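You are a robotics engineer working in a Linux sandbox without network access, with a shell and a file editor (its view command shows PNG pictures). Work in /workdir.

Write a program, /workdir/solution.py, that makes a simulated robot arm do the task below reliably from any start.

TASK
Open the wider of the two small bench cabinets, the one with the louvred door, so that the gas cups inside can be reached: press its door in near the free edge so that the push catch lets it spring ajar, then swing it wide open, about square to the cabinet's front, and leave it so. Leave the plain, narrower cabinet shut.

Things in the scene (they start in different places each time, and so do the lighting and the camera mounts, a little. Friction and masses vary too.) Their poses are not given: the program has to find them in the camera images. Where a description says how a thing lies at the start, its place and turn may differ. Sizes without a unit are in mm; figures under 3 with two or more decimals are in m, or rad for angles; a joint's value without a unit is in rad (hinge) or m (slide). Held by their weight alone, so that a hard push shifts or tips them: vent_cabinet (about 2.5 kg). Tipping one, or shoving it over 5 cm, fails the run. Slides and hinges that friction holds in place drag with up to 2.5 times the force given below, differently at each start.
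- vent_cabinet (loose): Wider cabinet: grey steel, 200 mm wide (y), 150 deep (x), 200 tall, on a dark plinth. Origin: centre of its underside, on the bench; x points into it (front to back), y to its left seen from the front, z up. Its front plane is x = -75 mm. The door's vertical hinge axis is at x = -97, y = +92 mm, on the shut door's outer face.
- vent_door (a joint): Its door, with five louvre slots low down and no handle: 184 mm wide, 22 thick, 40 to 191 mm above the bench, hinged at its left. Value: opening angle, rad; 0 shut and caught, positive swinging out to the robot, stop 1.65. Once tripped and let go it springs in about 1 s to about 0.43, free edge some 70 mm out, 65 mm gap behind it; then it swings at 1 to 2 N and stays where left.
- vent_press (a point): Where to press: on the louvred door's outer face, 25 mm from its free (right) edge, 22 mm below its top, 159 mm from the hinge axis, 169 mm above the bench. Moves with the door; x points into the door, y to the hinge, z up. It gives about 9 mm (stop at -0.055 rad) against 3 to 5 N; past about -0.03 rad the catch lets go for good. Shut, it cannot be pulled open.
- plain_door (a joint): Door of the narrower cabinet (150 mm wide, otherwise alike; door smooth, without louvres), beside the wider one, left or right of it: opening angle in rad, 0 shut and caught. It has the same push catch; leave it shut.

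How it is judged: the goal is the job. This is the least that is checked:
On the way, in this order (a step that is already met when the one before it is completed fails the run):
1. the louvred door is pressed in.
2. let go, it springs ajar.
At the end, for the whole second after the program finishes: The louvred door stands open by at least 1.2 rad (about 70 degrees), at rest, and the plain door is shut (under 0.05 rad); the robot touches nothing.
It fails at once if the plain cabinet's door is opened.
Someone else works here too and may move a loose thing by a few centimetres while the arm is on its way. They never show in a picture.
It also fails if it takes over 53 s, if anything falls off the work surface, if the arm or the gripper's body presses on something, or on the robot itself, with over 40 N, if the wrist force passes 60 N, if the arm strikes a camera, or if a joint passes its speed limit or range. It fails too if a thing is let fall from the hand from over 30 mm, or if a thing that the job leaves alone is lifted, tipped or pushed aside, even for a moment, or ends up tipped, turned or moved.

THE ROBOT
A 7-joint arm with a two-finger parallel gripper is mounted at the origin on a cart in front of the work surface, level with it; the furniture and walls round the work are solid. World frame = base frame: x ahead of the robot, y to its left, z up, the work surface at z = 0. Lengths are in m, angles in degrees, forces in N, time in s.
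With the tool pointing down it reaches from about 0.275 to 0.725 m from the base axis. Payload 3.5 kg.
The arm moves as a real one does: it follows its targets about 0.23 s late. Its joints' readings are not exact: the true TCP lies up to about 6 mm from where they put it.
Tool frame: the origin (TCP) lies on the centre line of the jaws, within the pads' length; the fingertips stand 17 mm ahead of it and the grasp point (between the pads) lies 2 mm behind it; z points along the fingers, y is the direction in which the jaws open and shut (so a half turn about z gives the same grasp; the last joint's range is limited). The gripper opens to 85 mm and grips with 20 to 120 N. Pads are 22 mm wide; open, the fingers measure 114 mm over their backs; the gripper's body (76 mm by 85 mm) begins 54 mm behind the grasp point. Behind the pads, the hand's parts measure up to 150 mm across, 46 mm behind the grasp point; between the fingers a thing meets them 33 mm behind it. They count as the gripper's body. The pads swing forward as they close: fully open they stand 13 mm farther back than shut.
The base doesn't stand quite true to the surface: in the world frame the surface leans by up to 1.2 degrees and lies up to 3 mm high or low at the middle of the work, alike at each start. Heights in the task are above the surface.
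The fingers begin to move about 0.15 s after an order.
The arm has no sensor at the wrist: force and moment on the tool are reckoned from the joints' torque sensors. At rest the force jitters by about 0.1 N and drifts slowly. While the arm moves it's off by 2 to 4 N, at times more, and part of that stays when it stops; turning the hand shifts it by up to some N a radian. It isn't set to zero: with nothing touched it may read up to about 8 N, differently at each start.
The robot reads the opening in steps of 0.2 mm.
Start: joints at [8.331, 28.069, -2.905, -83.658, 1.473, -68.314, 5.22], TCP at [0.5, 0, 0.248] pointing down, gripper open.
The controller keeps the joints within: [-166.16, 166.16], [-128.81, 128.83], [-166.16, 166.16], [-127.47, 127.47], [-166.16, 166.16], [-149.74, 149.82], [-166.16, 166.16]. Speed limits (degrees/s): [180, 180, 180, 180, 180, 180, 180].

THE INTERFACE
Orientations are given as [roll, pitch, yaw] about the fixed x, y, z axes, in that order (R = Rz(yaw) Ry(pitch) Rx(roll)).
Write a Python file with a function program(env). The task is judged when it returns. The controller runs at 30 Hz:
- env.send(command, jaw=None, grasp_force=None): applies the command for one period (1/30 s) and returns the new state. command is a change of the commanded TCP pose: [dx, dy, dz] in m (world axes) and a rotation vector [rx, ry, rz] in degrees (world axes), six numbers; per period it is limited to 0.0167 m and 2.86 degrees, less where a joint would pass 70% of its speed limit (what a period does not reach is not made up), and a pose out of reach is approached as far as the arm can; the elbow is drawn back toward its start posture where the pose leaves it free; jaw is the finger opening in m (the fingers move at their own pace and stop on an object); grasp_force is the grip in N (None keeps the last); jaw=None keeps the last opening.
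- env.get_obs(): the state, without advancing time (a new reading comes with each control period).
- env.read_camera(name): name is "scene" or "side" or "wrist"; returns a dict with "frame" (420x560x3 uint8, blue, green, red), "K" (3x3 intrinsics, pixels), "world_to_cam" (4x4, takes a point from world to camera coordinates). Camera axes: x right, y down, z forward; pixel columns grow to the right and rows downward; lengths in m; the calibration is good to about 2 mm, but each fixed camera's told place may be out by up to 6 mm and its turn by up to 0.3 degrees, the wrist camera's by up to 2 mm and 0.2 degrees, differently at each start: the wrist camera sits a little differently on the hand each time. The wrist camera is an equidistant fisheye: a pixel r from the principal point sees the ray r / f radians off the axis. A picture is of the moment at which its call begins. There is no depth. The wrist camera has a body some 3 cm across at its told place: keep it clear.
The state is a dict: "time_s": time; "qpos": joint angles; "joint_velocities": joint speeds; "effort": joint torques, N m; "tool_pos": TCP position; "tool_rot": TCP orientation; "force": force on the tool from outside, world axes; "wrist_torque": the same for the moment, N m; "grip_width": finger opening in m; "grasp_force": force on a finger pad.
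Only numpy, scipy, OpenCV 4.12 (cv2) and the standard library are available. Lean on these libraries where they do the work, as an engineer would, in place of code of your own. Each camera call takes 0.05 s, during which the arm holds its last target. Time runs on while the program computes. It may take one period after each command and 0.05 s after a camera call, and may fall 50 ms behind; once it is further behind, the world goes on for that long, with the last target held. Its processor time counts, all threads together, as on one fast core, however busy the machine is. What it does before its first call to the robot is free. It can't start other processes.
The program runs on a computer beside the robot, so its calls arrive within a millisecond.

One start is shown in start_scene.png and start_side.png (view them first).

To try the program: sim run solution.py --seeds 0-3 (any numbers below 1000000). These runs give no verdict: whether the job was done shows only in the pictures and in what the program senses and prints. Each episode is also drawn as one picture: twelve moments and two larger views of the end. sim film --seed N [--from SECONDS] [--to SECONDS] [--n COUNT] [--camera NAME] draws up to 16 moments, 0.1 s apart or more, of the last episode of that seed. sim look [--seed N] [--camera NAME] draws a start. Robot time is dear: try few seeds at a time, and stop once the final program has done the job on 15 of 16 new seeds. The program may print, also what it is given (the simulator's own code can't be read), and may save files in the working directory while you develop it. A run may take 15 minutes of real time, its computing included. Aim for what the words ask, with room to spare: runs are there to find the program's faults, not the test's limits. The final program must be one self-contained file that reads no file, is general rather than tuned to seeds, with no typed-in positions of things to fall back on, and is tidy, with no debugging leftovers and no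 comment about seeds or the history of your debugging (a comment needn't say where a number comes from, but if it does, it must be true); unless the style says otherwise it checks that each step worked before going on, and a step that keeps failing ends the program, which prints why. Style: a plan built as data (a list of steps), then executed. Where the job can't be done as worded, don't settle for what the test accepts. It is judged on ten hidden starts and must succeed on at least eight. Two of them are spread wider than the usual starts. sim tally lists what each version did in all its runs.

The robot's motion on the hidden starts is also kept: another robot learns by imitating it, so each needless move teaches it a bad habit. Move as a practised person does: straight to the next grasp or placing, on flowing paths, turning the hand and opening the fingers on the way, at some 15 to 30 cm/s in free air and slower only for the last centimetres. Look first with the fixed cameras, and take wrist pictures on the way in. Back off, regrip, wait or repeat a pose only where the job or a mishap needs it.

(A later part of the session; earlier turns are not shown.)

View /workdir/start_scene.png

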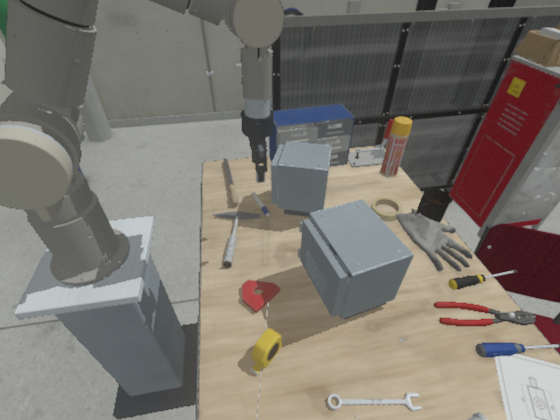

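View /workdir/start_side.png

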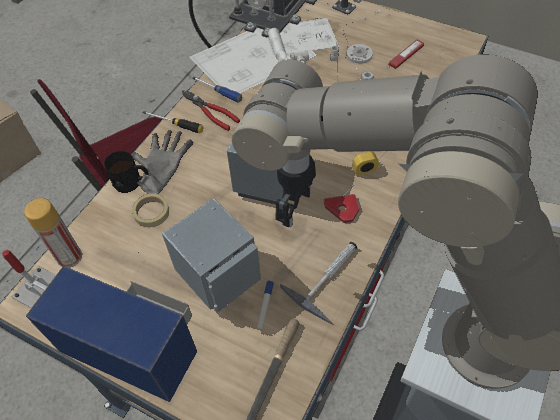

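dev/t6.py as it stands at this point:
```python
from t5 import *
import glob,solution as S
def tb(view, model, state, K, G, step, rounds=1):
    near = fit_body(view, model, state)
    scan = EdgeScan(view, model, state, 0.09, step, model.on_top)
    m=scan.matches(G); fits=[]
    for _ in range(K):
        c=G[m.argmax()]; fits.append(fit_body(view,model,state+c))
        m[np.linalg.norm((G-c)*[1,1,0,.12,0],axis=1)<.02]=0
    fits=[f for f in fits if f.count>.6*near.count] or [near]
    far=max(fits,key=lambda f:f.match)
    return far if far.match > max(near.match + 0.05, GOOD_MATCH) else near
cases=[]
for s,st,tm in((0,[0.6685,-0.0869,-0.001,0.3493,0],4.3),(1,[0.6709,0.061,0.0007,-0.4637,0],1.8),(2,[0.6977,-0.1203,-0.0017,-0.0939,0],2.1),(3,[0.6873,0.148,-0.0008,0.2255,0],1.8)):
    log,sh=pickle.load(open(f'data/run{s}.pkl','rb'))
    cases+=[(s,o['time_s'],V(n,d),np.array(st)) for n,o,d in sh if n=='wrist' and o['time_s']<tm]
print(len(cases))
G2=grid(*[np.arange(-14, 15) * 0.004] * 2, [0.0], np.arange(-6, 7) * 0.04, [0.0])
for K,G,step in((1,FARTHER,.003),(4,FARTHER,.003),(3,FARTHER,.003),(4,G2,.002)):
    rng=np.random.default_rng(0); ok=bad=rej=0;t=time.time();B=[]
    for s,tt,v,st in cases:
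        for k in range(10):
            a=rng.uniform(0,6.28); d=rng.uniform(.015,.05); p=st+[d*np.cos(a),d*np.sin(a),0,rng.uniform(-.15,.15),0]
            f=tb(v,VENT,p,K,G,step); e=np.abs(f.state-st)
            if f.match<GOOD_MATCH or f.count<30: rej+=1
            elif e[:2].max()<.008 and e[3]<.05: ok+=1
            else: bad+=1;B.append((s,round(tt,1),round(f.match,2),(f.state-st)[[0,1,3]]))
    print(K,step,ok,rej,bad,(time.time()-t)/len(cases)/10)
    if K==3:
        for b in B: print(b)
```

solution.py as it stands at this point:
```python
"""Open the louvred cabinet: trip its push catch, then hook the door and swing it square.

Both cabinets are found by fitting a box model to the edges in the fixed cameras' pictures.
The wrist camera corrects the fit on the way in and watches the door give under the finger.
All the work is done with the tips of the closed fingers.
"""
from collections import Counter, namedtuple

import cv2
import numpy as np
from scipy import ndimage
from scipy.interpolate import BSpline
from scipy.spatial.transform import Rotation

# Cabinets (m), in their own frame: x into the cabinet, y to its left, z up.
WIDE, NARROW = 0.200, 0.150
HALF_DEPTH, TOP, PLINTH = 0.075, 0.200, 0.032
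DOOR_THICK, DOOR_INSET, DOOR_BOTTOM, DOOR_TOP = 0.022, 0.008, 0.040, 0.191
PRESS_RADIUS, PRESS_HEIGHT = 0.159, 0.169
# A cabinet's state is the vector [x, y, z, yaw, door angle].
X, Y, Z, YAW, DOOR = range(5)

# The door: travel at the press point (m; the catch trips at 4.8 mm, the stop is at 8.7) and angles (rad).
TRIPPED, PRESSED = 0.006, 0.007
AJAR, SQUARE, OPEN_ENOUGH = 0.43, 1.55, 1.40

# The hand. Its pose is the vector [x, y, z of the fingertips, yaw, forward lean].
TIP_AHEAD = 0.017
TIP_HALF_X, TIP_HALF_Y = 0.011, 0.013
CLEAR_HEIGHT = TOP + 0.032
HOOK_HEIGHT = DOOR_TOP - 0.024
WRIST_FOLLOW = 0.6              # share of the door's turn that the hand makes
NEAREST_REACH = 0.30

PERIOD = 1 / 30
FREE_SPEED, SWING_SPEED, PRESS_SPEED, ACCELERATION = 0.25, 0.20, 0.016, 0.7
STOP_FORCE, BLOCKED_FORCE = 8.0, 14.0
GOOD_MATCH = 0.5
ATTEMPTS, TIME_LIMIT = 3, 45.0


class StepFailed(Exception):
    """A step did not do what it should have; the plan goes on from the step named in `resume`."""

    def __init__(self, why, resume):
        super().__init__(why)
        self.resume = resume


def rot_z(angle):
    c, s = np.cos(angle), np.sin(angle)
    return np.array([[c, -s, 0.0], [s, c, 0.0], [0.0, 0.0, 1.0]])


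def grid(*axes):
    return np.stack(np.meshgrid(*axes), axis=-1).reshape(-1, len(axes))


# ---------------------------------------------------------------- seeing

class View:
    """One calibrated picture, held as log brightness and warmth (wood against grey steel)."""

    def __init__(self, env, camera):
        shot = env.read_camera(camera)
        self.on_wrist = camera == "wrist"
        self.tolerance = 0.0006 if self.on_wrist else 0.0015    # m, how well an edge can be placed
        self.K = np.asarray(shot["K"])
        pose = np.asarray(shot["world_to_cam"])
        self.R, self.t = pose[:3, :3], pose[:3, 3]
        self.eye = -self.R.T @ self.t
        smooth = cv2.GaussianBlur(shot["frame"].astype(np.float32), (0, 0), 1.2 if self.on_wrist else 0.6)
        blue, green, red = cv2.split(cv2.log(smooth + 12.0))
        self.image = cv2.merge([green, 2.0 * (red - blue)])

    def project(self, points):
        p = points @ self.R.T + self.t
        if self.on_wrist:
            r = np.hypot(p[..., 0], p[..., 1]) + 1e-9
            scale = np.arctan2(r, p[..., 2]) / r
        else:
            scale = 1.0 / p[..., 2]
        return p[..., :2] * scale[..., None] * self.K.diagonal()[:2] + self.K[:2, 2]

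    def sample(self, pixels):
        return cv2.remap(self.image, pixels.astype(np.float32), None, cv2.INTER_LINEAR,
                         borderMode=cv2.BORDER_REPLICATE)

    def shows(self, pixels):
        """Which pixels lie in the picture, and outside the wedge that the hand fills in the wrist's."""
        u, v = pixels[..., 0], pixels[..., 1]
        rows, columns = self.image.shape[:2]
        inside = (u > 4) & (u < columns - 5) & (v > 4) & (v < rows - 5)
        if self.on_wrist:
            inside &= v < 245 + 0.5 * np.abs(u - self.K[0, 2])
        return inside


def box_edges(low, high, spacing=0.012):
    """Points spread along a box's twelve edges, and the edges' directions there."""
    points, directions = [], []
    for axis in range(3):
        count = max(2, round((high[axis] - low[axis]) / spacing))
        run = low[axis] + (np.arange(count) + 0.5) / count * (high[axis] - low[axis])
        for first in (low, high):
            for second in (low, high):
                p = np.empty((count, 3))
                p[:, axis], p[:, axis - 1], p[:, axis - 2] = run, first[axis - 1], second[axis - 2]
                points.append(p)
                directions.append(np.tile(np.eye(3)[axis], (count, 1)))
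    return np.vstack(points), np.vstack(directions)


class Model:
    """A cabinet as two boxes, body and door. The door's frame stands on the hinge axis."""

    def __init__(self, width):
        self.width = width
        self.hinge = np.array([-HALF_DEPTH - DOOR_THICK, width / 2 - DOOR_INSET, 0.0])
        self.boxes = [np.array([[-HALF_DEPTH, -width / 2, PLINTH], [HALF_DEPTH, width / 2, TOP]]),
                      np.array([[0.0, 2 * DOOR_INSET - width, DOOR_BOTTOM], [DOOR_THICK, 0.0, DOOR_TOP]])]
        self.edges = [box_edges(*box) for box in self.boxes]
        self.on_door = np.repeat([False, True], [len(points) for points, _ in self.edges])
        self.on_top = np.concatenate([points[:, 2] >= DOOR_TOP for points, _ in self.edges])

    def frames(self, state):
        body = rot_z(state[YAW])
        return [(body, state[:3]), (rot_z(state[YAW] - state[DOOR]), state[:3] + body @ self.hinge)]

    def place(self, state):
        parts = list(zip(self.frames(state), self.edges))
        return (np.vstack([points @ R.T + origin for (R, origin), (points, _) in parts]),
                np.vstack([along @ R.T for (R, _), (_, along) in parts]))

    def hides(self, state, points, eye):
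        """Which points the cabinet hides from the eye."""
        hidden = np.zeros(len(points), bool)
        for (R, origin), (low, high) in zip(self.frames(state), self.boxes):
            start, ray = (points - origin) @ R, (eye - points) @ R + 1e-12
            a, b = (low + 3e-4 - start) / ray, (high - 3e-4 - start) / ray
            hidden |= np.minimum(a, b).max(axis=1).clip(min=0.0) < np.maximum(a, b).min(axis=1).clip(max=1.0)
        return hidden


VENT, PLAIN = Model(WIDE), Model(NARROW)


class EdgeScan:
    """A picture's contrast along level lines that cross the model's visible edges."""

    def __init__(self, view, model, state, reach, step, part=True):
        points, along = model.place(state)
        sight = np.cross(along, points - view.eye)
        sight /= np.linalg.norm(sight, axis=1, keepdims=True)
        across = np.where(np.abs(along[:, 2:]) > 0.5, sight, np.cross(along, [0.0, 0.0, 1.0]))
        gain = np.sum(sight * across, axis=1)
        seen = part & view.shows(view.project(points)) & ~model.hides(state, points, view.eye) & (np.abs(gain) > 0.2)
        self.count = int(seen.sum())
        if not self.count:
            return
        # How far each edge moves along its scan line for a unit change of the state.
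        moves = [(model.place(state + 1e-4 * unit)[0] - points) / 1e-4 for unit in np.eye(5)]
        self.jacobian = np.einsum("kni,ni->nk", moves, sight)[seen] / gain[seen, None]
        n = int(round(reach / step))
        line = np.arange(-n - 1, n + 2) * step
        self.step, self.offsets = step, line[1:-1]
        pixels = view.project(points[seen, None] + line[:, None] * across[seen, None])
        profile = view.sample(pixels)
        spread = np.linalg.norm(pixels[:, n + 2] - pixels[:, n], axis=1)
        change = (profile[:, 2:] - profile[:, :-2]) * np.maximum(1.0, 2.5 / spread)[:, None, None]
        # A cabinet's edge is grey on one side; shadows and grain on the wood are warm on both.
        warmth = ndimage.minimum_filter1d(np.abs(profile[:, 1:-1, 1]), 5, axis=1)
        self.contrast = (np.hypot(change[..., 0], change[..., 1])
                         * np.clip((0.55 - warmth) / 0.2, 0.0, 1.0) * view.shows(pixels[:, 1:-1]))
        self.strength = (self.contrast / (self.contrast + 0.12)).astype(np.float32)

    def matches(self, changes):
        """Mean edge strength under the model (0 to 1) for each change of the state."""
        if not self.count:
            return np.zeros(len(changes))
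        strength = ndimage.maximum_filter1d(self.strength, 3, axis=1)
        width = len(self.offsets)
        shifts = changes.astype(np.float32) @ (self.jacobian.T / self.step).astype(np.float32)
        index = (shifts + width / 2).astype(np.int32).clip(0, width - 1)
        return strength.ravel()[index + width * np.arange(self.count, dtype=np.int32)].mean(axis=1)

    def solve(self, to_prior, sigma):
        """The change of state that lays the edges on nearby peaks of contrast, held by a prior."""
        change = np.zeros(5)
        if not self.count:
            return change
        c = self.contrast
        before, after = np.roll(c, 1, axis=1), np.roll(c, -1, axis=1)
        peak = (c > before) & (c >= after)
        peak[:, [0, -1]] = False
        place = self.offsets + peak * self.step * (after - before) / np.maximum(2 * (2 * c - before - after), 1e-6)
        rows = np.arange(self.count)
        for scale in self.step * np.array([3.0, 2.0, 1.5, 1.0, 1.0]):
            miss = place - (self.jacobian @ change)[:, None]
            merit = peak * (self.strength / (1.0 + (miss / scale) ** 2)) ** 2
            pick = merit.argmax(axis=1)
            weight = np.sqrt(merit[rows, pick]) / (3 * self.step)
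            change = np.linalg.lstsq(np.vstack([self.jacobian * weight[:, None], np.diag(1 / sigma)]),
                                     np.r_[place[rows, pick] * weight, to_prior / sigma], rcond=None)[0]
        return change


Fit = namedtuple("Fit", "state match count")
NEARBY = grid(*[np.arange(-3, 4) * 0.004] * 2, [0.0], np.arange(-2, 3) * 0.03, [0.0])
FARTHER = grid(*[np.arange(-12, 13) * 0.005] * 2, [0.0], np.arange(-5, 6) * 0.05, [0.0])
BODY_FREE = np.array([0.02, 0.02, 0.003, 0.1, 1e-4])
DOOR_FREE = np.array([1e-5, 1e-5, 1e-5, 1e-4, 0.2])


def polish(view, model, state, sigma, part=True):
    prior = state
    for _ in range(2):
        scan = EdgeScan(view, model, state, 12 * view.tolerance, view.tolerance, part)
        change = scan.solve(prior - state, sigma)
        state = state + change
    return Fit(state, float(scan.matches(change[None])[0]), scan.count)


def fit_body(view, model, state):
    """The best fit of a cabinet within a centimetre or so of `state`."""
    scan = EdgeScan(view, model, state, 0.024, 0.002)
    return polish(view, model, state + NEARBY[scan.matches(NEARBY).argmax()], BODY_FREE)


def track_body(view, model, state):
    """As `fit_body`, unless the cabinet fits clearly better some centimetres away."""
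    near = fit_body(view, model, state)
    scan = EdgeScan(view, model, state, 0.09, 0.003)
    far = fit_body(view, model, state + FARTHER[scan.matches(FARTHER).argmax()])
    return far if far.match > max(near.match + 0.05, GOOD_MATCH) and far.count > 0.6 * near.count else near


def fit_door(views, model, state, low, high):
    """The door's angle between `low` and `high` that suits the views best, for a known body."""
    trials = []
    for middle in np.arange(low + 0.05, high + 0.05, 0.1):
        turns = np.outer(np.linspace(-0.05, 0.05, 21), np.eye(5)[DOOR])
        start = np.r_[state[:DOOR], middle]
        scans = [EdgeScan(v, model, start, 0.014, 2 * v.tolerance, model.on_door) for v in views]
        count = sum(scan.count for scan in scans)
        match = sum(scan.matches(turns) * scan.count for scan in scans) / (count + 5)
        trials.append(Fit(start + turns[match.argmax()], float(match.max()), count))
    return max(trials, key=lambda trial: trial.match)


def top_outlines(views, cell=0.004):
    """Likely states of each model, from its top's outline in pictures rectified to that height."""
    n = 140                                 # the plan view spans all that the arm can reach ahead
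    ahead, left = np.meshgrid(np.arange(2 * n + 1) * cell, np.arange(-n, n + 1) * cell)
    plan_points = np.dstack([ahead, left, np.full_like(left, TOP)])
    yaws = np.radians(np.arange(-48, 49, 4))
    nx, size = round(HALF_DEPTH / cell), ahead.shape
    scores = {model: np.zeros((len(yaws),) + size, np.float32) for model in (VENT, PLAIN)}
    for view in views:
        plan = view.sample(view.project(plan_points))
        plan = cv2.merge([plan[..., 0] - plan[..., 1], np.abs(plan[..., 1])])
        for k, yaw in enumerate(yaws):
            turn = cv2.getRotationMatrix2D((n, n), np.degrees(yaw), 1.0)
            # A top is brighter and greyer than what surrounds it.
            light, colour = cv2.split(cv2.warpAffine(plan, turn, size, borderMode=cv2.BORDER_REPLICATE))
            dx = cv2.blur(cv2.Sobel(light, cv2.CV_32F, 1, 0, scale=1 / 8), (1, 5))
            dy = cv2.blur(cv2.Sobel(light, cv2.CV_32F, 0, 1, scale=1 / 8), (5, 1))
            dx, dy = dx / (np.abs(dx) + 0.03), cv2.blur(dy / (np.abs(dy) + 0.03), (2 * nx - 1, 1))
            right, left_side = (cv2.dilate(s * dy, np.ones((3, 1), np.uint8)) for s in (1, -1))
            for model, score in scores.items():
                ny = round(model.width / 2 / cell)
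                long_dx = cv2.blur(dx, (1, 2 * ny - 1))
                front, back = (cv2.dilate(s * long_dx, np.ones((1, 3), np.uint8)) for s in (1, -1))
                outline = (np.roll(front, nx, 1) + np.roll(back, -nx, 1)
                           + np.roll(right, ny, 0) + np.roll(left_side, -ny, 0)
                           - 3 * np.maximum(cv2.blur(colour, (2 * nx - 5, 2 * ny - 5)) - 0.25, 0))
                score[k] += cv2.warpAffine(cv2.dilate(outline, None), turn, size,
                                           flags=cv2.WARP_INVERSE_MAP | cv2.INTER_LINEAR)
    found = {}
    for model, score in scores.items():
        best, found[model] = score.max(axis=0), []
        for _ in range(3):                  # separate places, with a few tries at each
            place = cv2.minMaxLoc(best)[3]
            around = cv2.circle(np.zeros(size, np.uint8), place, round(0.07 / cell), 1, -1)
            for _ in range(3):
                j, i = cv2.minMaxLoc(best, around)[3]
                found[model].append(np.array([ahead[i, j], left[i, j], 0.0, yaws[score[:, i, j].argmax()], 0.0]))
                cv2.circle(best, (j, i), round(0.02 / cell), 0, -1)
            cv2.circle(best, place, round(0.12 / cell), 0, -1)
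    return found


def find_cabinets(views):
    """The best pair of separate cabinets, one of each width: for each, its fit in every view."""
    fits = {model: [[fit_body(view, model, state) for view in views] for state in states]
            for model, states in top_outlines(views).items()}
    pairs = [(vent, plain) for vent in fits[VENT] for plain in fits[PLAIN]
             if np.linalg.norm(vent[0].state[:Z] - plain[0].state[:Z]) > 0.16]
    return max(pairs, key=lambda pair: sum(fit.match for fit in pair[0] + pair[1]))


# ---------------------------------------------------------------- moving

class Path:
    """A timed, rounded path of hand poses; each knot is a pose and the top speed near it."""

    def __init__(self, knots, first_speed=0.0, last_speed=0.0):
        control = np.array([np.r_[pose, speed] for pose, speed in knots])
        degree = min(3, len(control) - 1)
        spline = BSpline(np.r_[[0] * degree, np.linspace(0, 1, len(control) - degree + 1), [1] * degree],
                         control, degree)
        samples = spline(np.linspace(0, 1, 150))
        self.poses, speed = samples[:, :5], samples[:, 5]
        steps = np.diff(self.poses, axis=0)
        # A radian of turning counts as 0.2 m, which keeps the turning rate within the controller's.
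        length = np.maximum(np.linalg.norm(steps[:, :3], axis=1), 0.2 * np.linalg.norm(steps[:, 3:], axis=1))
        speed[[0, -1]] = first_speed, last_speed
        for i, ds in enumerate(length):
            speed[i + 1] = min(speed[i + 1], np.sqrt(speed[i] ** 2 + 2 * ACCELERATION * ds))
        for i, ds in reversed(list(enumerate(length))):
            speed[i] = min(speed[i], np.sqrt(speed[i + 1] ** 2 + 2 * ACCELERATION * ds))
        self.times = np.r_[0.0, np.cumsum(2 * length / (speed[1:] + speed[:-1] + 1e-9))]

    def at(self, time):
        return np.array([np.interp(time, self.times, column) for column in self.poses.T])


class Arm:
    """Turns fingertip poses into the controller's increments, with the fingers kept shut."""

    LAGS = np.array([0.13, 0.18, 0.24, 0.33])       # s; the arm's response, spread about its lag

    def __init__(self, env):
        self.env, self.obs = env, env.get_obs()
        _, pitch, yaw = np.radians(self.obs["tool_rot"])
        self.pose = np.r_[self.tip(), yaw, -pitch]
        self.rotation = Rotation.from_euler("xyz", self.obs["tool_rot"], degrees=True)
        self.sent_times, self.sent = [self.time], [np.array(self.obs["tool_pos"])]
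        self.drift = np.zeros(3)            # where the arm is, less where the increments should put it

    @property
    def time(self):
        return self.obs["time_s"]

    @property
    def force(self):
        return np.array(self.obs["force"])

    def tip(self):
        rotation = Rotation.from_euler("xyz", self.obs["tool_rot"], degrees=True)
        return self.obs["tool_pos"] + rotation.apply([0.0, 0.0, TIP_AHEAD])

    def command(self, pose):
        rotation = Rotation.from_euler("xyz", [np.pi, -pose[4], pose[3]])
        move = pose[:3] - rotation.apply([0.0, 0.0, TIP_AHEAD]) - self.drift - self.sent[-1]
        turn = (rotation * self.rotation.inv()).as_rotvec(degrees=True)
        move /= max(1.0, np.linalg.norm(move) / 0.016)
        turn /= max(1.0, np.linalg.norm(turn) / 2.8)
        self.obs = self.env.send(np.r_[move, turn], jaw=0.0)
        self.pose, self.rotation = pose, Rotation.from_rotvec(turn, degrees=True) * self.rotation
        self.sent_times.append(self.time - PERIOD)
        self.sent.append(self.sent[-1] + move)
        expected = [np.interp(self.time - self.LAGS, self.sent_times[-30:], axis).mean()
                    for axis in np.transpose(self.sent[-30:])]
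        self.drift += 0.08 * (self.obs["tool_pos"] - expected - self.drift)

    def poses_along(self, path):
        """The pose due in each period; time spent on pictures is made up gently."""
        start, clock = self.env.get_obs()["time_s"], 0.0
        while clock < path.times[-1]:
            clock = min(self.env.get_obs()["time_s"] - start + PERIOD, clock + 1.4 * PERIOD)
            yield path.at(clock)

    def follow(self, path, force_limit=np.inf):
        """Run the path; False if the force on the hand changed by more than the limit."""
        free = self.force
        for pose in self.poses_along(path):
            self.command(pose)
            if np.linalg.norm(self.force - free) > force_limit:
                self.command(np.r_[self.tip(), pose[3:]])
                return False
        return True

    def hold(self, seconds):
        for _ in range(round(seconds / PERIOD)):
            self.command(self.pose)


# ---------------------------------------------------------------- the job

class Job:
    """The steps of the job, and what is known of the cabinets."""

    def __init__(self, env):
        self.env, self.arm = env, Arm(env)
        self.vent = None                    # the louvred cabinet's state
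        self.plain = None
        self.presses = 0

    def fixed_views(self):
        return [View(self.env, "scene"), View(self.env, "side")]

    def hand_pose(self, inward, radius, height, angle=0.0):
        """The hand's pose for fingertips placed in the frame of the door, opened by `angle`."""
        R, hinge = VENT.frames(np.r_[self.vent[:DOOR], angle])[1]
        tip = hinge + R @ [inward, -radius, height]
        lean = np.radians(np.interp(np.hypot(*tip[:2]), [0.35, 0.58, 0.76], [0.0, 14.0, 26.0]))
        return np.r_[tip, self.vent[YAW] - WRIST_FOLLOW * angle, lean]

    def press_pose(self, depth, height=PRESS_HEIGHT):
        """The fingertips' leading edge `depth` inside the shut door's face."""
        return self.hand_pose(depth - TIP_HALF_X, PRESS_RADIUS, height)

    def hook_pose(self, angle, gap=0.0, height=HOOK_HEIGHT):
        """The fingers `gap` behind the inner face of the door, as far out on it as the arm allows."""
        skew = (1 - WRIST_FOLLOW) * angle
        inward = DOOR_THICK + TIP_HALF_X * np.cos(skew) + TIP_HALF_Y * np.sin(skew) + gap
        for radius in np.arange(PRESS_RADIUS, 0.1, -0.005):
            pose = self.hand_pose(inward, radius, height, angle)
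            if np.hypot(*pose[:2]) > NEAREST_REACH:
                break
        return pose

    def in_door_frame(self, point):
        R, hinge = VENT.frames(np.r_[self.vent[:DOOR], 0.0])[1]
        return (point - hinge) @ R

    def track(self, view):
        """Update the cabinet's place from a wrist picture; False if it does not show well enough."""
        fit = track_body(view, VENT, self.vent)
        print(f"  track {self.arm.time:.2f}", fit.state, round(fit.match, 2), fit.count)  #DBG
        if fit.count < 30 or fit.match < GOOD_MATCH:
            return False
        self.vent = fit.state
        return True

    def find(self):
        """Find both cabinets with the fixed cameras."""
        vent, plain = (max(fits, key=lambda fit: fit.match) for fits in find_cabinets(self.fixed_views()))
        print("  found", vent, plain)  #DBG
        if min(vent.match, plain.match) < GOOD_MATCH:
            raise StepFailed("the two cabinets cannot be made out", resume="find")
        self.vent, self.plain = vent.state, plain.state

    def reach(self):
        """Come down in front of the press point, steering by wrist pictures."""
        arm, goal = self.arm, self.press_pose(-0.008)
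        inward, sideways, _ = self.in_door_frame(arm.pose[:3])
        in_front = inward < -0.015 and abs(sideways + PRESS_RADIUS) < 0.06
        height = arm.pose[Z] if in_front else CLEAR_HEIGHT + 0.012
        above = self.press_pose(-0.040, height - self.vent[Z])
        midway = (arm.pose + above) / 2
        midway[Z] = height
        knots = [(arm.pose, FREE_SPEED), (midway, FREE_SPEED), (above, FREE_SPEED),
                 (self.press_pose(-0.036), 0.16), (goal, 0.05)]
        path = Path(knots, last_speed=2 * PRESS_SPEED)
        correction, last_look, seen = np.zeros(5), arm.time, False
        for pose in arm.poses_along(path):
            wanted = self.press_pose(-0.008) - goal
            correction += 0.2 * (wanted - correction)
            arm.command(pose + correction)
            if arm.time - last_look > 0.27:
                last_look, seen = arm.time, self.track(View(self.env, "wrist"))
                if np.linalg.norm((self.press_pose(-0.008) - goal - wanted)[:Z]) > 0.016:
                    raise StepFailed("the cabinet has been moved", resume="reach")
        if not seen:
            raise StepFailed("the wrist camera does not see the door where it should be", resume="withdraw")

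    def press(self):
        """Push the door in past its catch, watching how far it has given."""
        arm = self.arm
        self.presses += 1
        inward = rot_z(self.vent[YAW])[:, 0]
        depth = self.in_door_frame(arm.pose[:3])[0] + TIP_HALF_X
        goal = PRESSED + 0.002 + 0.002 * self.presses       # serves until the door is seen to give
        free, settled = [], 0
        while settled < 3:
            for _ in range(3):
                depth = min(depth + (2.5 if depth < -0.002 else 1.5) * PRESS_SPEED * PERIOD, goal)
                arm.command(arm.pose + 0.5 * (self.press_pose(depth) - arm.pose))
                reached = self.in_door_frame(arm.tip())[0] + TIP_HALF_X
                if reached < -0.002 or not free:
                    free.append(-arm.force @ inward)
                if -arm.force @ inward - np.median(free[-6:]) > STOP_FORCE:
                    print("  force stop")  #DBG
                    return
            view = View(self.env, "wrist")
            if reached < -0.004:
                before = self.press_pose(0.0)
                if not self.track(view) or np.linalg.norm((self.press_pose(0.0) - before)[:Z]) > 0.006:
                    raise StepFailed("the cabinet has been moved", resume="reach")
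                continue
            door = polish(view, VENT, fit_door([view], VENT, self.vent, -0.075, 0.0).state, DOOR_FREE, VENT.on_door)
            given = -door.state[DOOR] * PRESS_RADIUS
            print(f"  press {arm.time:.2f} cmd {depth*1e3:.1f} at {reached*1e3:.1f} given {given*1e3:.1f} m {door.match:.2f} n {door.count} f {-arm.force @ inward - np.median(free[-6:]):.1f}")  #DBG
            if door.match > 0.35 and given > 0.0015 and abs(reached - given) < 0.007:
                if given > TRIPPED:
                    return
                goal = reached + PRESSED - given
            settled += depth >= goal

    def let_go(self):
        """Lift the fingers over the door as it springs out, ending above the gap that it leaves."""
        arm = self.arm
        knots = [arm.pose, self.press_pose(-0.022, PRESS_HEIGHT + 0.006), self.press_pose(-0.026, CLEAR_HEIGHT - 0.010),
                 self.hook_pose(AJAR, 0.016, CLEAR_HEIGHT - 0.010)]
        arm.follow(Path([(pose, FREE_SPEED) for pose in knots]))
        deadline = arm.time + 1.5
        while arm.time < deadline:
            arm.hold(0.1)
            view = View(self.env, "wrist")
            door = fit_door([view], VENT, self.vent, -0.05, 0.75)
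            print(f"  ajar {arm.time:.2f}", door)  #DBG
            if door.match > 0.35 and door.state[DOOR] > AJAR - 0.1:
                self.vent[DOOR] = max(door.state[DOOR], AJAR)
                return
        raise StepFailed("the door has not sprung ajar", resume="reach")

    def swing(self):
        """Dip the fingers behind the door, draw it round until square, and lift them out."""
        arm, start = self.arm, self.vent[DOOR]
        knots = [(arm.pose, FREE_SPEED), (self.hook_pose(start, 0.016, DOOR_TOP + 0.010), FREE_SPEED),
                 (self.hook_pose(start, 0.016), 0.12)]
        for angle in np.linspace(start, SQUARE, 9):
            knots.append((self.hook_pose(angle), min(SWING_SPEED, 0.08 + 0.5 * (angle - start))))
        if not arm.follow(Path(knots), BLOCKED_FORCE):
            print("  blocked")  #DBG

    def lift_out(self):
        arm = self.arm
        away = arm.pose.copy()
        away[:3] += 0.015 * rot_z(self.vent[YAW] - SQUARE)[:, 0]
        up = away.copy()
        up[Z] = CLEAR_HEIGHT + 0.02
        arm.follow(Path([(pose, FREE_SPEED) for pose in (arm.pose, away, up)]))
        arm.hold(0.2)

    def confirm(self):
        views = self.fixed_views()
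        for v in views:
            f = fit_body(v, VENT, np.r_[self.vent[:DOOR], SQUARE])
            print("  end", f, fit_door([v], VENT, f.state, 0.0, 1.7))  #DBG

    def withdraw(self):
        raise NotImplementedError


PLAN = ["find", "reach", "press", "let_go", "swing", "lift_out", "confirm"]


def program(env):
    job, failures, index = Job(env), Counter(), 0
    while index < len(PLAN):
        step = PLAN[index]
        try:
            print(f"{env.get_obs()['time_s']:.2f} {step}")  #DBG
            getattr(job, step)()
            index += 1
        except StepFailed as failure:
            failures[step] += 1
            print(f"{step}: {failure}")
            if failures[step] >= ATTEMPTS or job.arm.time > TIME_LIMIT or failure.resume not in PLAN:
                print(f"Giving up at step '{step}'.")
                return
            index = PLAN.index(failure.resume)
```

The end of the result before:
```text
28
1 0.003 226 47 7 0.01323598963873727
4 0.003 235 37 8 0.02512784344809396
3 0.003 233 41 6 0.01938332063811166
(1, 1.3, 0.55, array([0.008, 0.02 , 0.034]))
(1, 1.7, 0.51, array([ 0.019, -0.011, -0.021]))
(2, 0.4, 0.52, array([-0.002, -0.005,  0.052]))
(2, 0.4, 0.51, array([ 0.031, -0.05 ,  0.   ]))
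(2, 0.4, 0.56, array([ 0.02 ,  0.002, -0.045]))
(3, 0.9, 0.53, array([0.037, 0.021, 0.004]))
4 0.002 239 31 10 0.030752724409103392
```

```bash
cd /workdir; cat > dev/t7.py <<'E'
exec(open('dev/t6.py').read().split('G2=')[0])
rng=np.random.default_rng(0)
for s,tt,v,st in cases:
    for k in range(10):
        a=rng.uniform(0,6.28); d=rng.uniform(.015,.05); p=st+[d*np.cos(a),d*np.sin(a),0,rng.uniform(-.15,.15),0]
        f=tb(v,VENT,p,3,FARTHER,.003); e=np.abs(f.state-st)
        if not(e[:2].max()<.008 and e[3]<.05):
            sc=EdgeScan(v,VENT,p,.09,.003,VENT.on_top); m=sc.matches(FARTHER)
            print(s,round(tt,1),(p-st)[[0,1,3]],sc.count,'true',sc.matches((st-p)[None]),'best',round(m.max(),2),(p+FARTHER[m.argmax()]-st)[[0,1,3]],'fit',(f.state-st)[[0,1,3]],round(f.match,2),f.count)
E
OMP_NUM_THREADS=1 PYTHONPATH=dev python3 dev/t7.py
```

```text
Traceback (most recent call last):
  File "/workdir/dev/t7.py", line 1, in <module>
    exec(open('dev/t6.py').read().split('G2=')[0])
    ~~~~^^^^^^^^^^^^^^^^^^^^^^^^^^^^^^^^^^^^^^^^^^
  File "<string>", line 1, in <module>
  File "/workdir/dev/t5.py", line 2, in <module>
    from solution import *
  File "/workdir/solution.py", line 9, in <module>
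    import cv2
ModuleNotFoundError: No module named 'cv2'
```

```bash
cd /workdir; OMP_NUM_THREADS=1 python3 dev/t7.py
```

```text
28
1 1.3 [0.017 0.031 0.138] 42 true [0.82] best 0.84 [ 0.002 -0.004  0.038] fit [0.008 0.02  0.034] 0.55 96
1 1.6 [0.005 0.039 0.059] 37 true [0.84] best 0.84 [ 0.    -0.001  0.009] fit [0.015 0.031 0.001] 0.4 88
1 1.6 [0.016 0.046 0.051] 33 true [0.836] best 0.84 [ 0.001 -0.004  0.001] fit [0.016 0.033 0.002] 0.39 87
1 1.7 [ 0.026 -0.011 -0.101] 41 true [0.778] best 0.78 [ 0.001 -0.001 -0.001] fit [ 0.019 -0.011 -0.021] 0.51 84
1 1.7 [ 0.033 -0.032 -0.136] 44 true [0.74] best 0.73 [0.003 0.003 0.014] fit [ 0.021 -0.015 -0.058] 0.35 83
1 1.7 [0.038 0.017 0.096] 35 true [0.777] best 0.8 [-0.002 -0.008 -0.004] fit [0.028 0.006 0.006] 0.47 84
2 0.4 [-0.023  0.027  0.008] 45 true [0.581] best 0.78 [-0.018  0.007  0.008] fit [-0.022  0.015  0.021] 0.18 110
2 0.4 [-0.023  0.029  0.053] 45 true [0.574] best 0.77 [-0.018  0.014  0.003] fit [-0.011  0.019  0.136] 0.26 111
2 0.4 [-0.027 -0.01   0.037] 35 true [0.658] best 0.85 [-0.022  0.01  -0.013] fit [-0.023  0.001  0.   ] 0.37 108
2 0.4 [-0.023 -0.015 -0.059] 35 true [0.663] best 0.85 [-0.023 -0.025  0.041] fit [-0.012 -0.021 -0.136] 0.27 84
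2 0.4 [-0.035 -0.01   0.033] 37 true [0.581] best 0.82 [-0.02   0.005  0.033] fit [-0.024 -0.008 -0.044] 0.31 106
2 0.4 [-0.026  0.023  0.146] 42 true [0.615] best 0.81 [-0.021  0.008 -0.004] fit [-0.002 -0.005  0.052] 0.52 93
2 0.4 [-0.04   0.02  -0.126] 48 true [0.498] best 0.72 [-0.02   0.015  0.074] fit [-0.029  0.007 -0.086] 0.14 110
2 0.4 [ 0.034 -0.034 -0.071] 2 true [0.903] best 0.91 [-0.026 -0.089 -0.221] fit [ 0.031 -0.05   0.   ] 0.51 33
2 0.4 [ 0.032  0.002 -0.095] 4 true [0.905] best 0.91 [-0.028 -0.058  0.055] fit [ 0.02   0.002 -0.045] 0.56 49
2 0.4 [ 0.046 -0.008  0.138] 0 true [0.] best 0.0 [-0.014 -0.068 -0.112] fit [ 0.037 -0.     0.076] 0.41 35
2 0.7 [-0.014 -0.019  0.13 ] 34 true [0.726] best 0.83 [ 0.001 -0.074  0.08 ] fit [-0.001 -0.011  0.058] 0.48 102
2 0.7 [-0.039  0.016  0.   ] 46 true [0.652] best 0.8 [-0.019  0.001  0.   ] fit [-0.025  0.004 -0.048] 0.23 111
2 0.7 [ 0.007 -0.044 -0.072] 16 true [0.901] best 0.9 [-0.018 -0.104 -0.072] fit [-0.005 -0.049  0.002] 0.46 91
2 0.7 [-0.022 -0.002  0.084] 39 true [0.722] best 0.85 [-0.022  0.008  0.034] fit [-0.01  0.01  0.14] 0.37 111
2 1.9 [ 0.027 -0.037 -0.127] 49 true [0.693] best 0.7 [0.002 0.003 0.073] fit [ 0.04  -0.025 -0.055] 0.22 87
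2 1.9 [ 0.025  0.001 -0.03 ] 40 true [0.822] best 0.82 [ 0.    -0.004  0.02 ] fit [ 0.025 -0.012 -0.057] 0.23 84
2 2.0 [ 0.017 -0.003  0.084] 43 true [0.742] best 0.78 [-0.003 -0.003  0.034] fit [0.004 0.007 0.129] 0.26 84
2 2.0 [ 0.038  0.007 -0.084] 38 true [0.779] best 0.78 [-0.002  0.002  0.016] fit [ 0.026 -0.001 -0.054] 0.24 83
2 2.0 [ 0.001  0.04  -0.007] 32 true [0.842] best 0.86 [-0.004  0.     0.043] fit [ 0.003  0.027 -0.003] 0.39 77
2 2.0 [ 0.029 -0.036  0.003] 49 true [0.693] best 0.71 [-0.001 -0.001  0.053] fit [ 0.031 -0.037  0.008] 0.26 91
3 0.7 [ 0.022 -0.03  -0.068] 14 true [0.882] best 0.89 [-0.008 -0.09  -0.068] fit [ 0.01  -0.017 -0.13 ] 0.32 82
3 0.7 [ 0.001 -0.03   0.145] 26 true [0.763] best 0.89 [ 0.001 -0.08  -0.055] fit [ 0.005 -0.019  0.037] 0.48 66
3 0.7 [-0.04   0.019 -0.146] 30 true [0.642] best 0.79 [-0.02  -0.021 -0.096] fit [-0.027  0.025 -0.082] 0.22 96
3 0.7 [-0.006 -0.028 -0.   ] 32 true [0.701] best 0.86 [-0.016 -0.028 -0.05 ] fit [ 0.003 -0.013  0.002] 0.49 80
3 0.7 [ 0.015  0.045 -0.09 ] 11 true [0.8] best 0.89 [-0.03   0.055 -0.09 ] fit [ 0.003  0.035 -0.161] 0.33 86
3 0.7 [-0.033 -0.013  0.108] 41 true [0.541] best 0.8 [-0.018 -0.018 -0.042] fit [-0.023 -0.008  0.02 ] 0.28 107
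3 0.7 [-0.043  0.009  0.007] 35 true [0.62] best 0.75 [-0.018 -0.006 -0.043] fit [-0.03   0.019  0.045] 0.26 99
3 0.7 [ 0.039 -0.011  0.124] 6 true [0.883] best 0.9 [-0.006 -0.071 -0.126] fit [ 0.024 -0.009  0.022] 0.39 44
3 0.7 [ 0.04  -0.015 -0.113] 4 true [0.882] best 0.92 [-0.015 -0.075 -0.363] fit [ 0.047 -0.002 -0.002] 0.51 26
3 0.9 [-0.004 -0.035  0.143] 37 true [0.661] best 0.8 [ 0.001 -0.08  -0.057] fit [ 0.007 -0.029  0.064] 0.36 77
3 0.9 [-0.043  0.024 -0.025] 33 true [0.679] best 0.72 [-0.013 -0.026 -0.125] fit [-0.029  0.029  0.016] 0.26 100
3 0.9 [ 0.017  0.039 -0.068] 15 true [0.811] best 0.88 [-0.023  0.019 -0.118] fit [ 0.005  0.025 -0.13 ] 0.33 93
3 0.9 [-0.034 -0.015 -0.09 ] 41 true [0.664] best 0.78 [-0.019 -0.015 -0.04 ] fit [-0.021 -0.007 -0.019] 0.27 110
3 0.9 [0.048 0.011 0.095] 3 true [0.885] best 0.91 [-0.007 -0.049 -0.155] fit [0.037 0.021 0.004] 0.53 39
3 0.9 [ 0.032  0.031 -0.073] 7 true [0.884] best 0.89 [-0.013 -0.029 -0.123] fit [ 0.019  0.021 -0.025] 0.3 69
3 1.7 [0.013 0.029 0.148] 38 true [0.779] best 0.8 [ 0.008 -0.011 -0.002] fit [0.001 0.018 0.176] 0.22 83
3 1.7 [ 0.028  0.003 -0.05 ] 43 true [0.773] best 0.79 [-0.002 -0.002  0.05 ] fit [0.034 0.005 0.003] 0.32 83
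3 1.7 [ 0.026 -0.024 -0.023] 50 true [0.704] best 0.71 [ 0.001 -0.004  0.077] fit [ 0.041 -0.031  0.034] 0.24 96
3 1.7 [-0.001  0.044  0.043] 34 true [0.788] best 0.82 [-0.001 -0.006  0.043] fit [-0.009  0.037 -0.001] 0.38 90
3 1.7 [ 0.024 -0.016  0.096] 49 true [0.696] best 0.73 [-0.001 -0.011 -0.004] fit [ 0.033 -0.003  0.039] 0.28 86
3 1.7 [ 0.018  0.038 -0.145] 32 true [0.709] best 0.8 [-0.007 -0.002  0.005] fit [ 0.005  0.027 -0.203] 0.18 92
```

```bash
cd /workdir; python3 - <<'E'
s=open('solution.py').read()
s=s.replace("""        seen = part & view.shows(view.project(points)) & ~model.hides(state, points, view.eye) & (np.abs(gain) > 0.2)
""","""        probes = points + np.array([-0.5, 0.0, 0.5])[:, None, None] * reach * across
        seen = (part & view.shows(view.project(probes)).any(axis=0)
                & ~model.hides(state, points, view.eye) & (np.abs(gain) > 0.2))
""")
s=s.replace("""        self.contrast = (np.hypot(change[..., 0], change[..., 1])
                         * np.clip((0.55 - warmth) / 0.2, 0.0, 1.0) * view.shows(pixels[:, 1:-1]))
        self.strength = (self.contrast / (self.contrast + 0.12)).astype(np.float32)
""","""        shown = view.shows(pixels[:, 1:-1])
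        self.contrast = np.hypot(change[..., 0], change[..., 1]) * np.clip((0.55 - warmth) / 0.2, 0.0, 1.0) * shown
        self.strength = np.where(shown, self.contrast / (self.contrast + 0.12), 0.4).astype(np.float32)
""")
open('solution.py','w').write(s)
s=open('dev/t6.py').read()
s=s.replace("f.count>.6*near.count","f.count>=30").replace("K, G, step, rounds=1","K, G, step, part=True").replace("model.on_top)","part)")
s=s.replace("for K,G,step in((1,FARTHER,.003),(4,FARTHER,.003),(3,FARTHER,.003),(4,G2,.002))","for K,G,step,part in((1,FARTHER,.003,True),(3,FARTHER,.003,True),(1,FARTHER,.003,VENT.on_top),(3,FARTHER,.003,VENT.on_top))").replace("K,G,step);","K,G,step,part);")
open('dev/t6.py','w').write(s)
E
OMP_NUM_THREADS=1 python3 dev/t6.py
```

```text
28
1 0.003 240 27 13 0.014396237475531443
3 0.003 266 7 7 0.02215560248919896
(0, 1.1, 0.51, array([ 0.005, -0.012, -0.003]))
(1, 1.1, 0.55, array([ 0.013,  0.025, -0.008]))
(1, 1.1, 0.53, array([0.011, 0.025, 0.019]))
(1, 1.6, 0.59, array([ 0.011,  0.022, -0.001]))
(2, 0.7, 0.55, array([ 0.   , -0.01 ,  0.034]))
(2, 1.6, 0.62, array([0.001, 0.011, 0.001]))
(3, 1.7, 0.61, array([-0.003,  0.014,  0.001]))
1 0.003 247 28 5 0.010892841645649501
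3 0.003 255 20 5 0.018695183311189925
(2, 0.4, 0.52, array([-0.002, -0.005,  0.053]))
(2, 0.4, 0.53, array([ 0.002, -0.011,  0.009]))
(2, 0.4, 0.56, array([ 0.02 ,  0.002, -0.045]))
(3, 0.7, 0.5, array([ 0.024, -0.008,  0.019]))
(3, 0.9, 0.52, array([0.037, 0.021, 0.004]))
```

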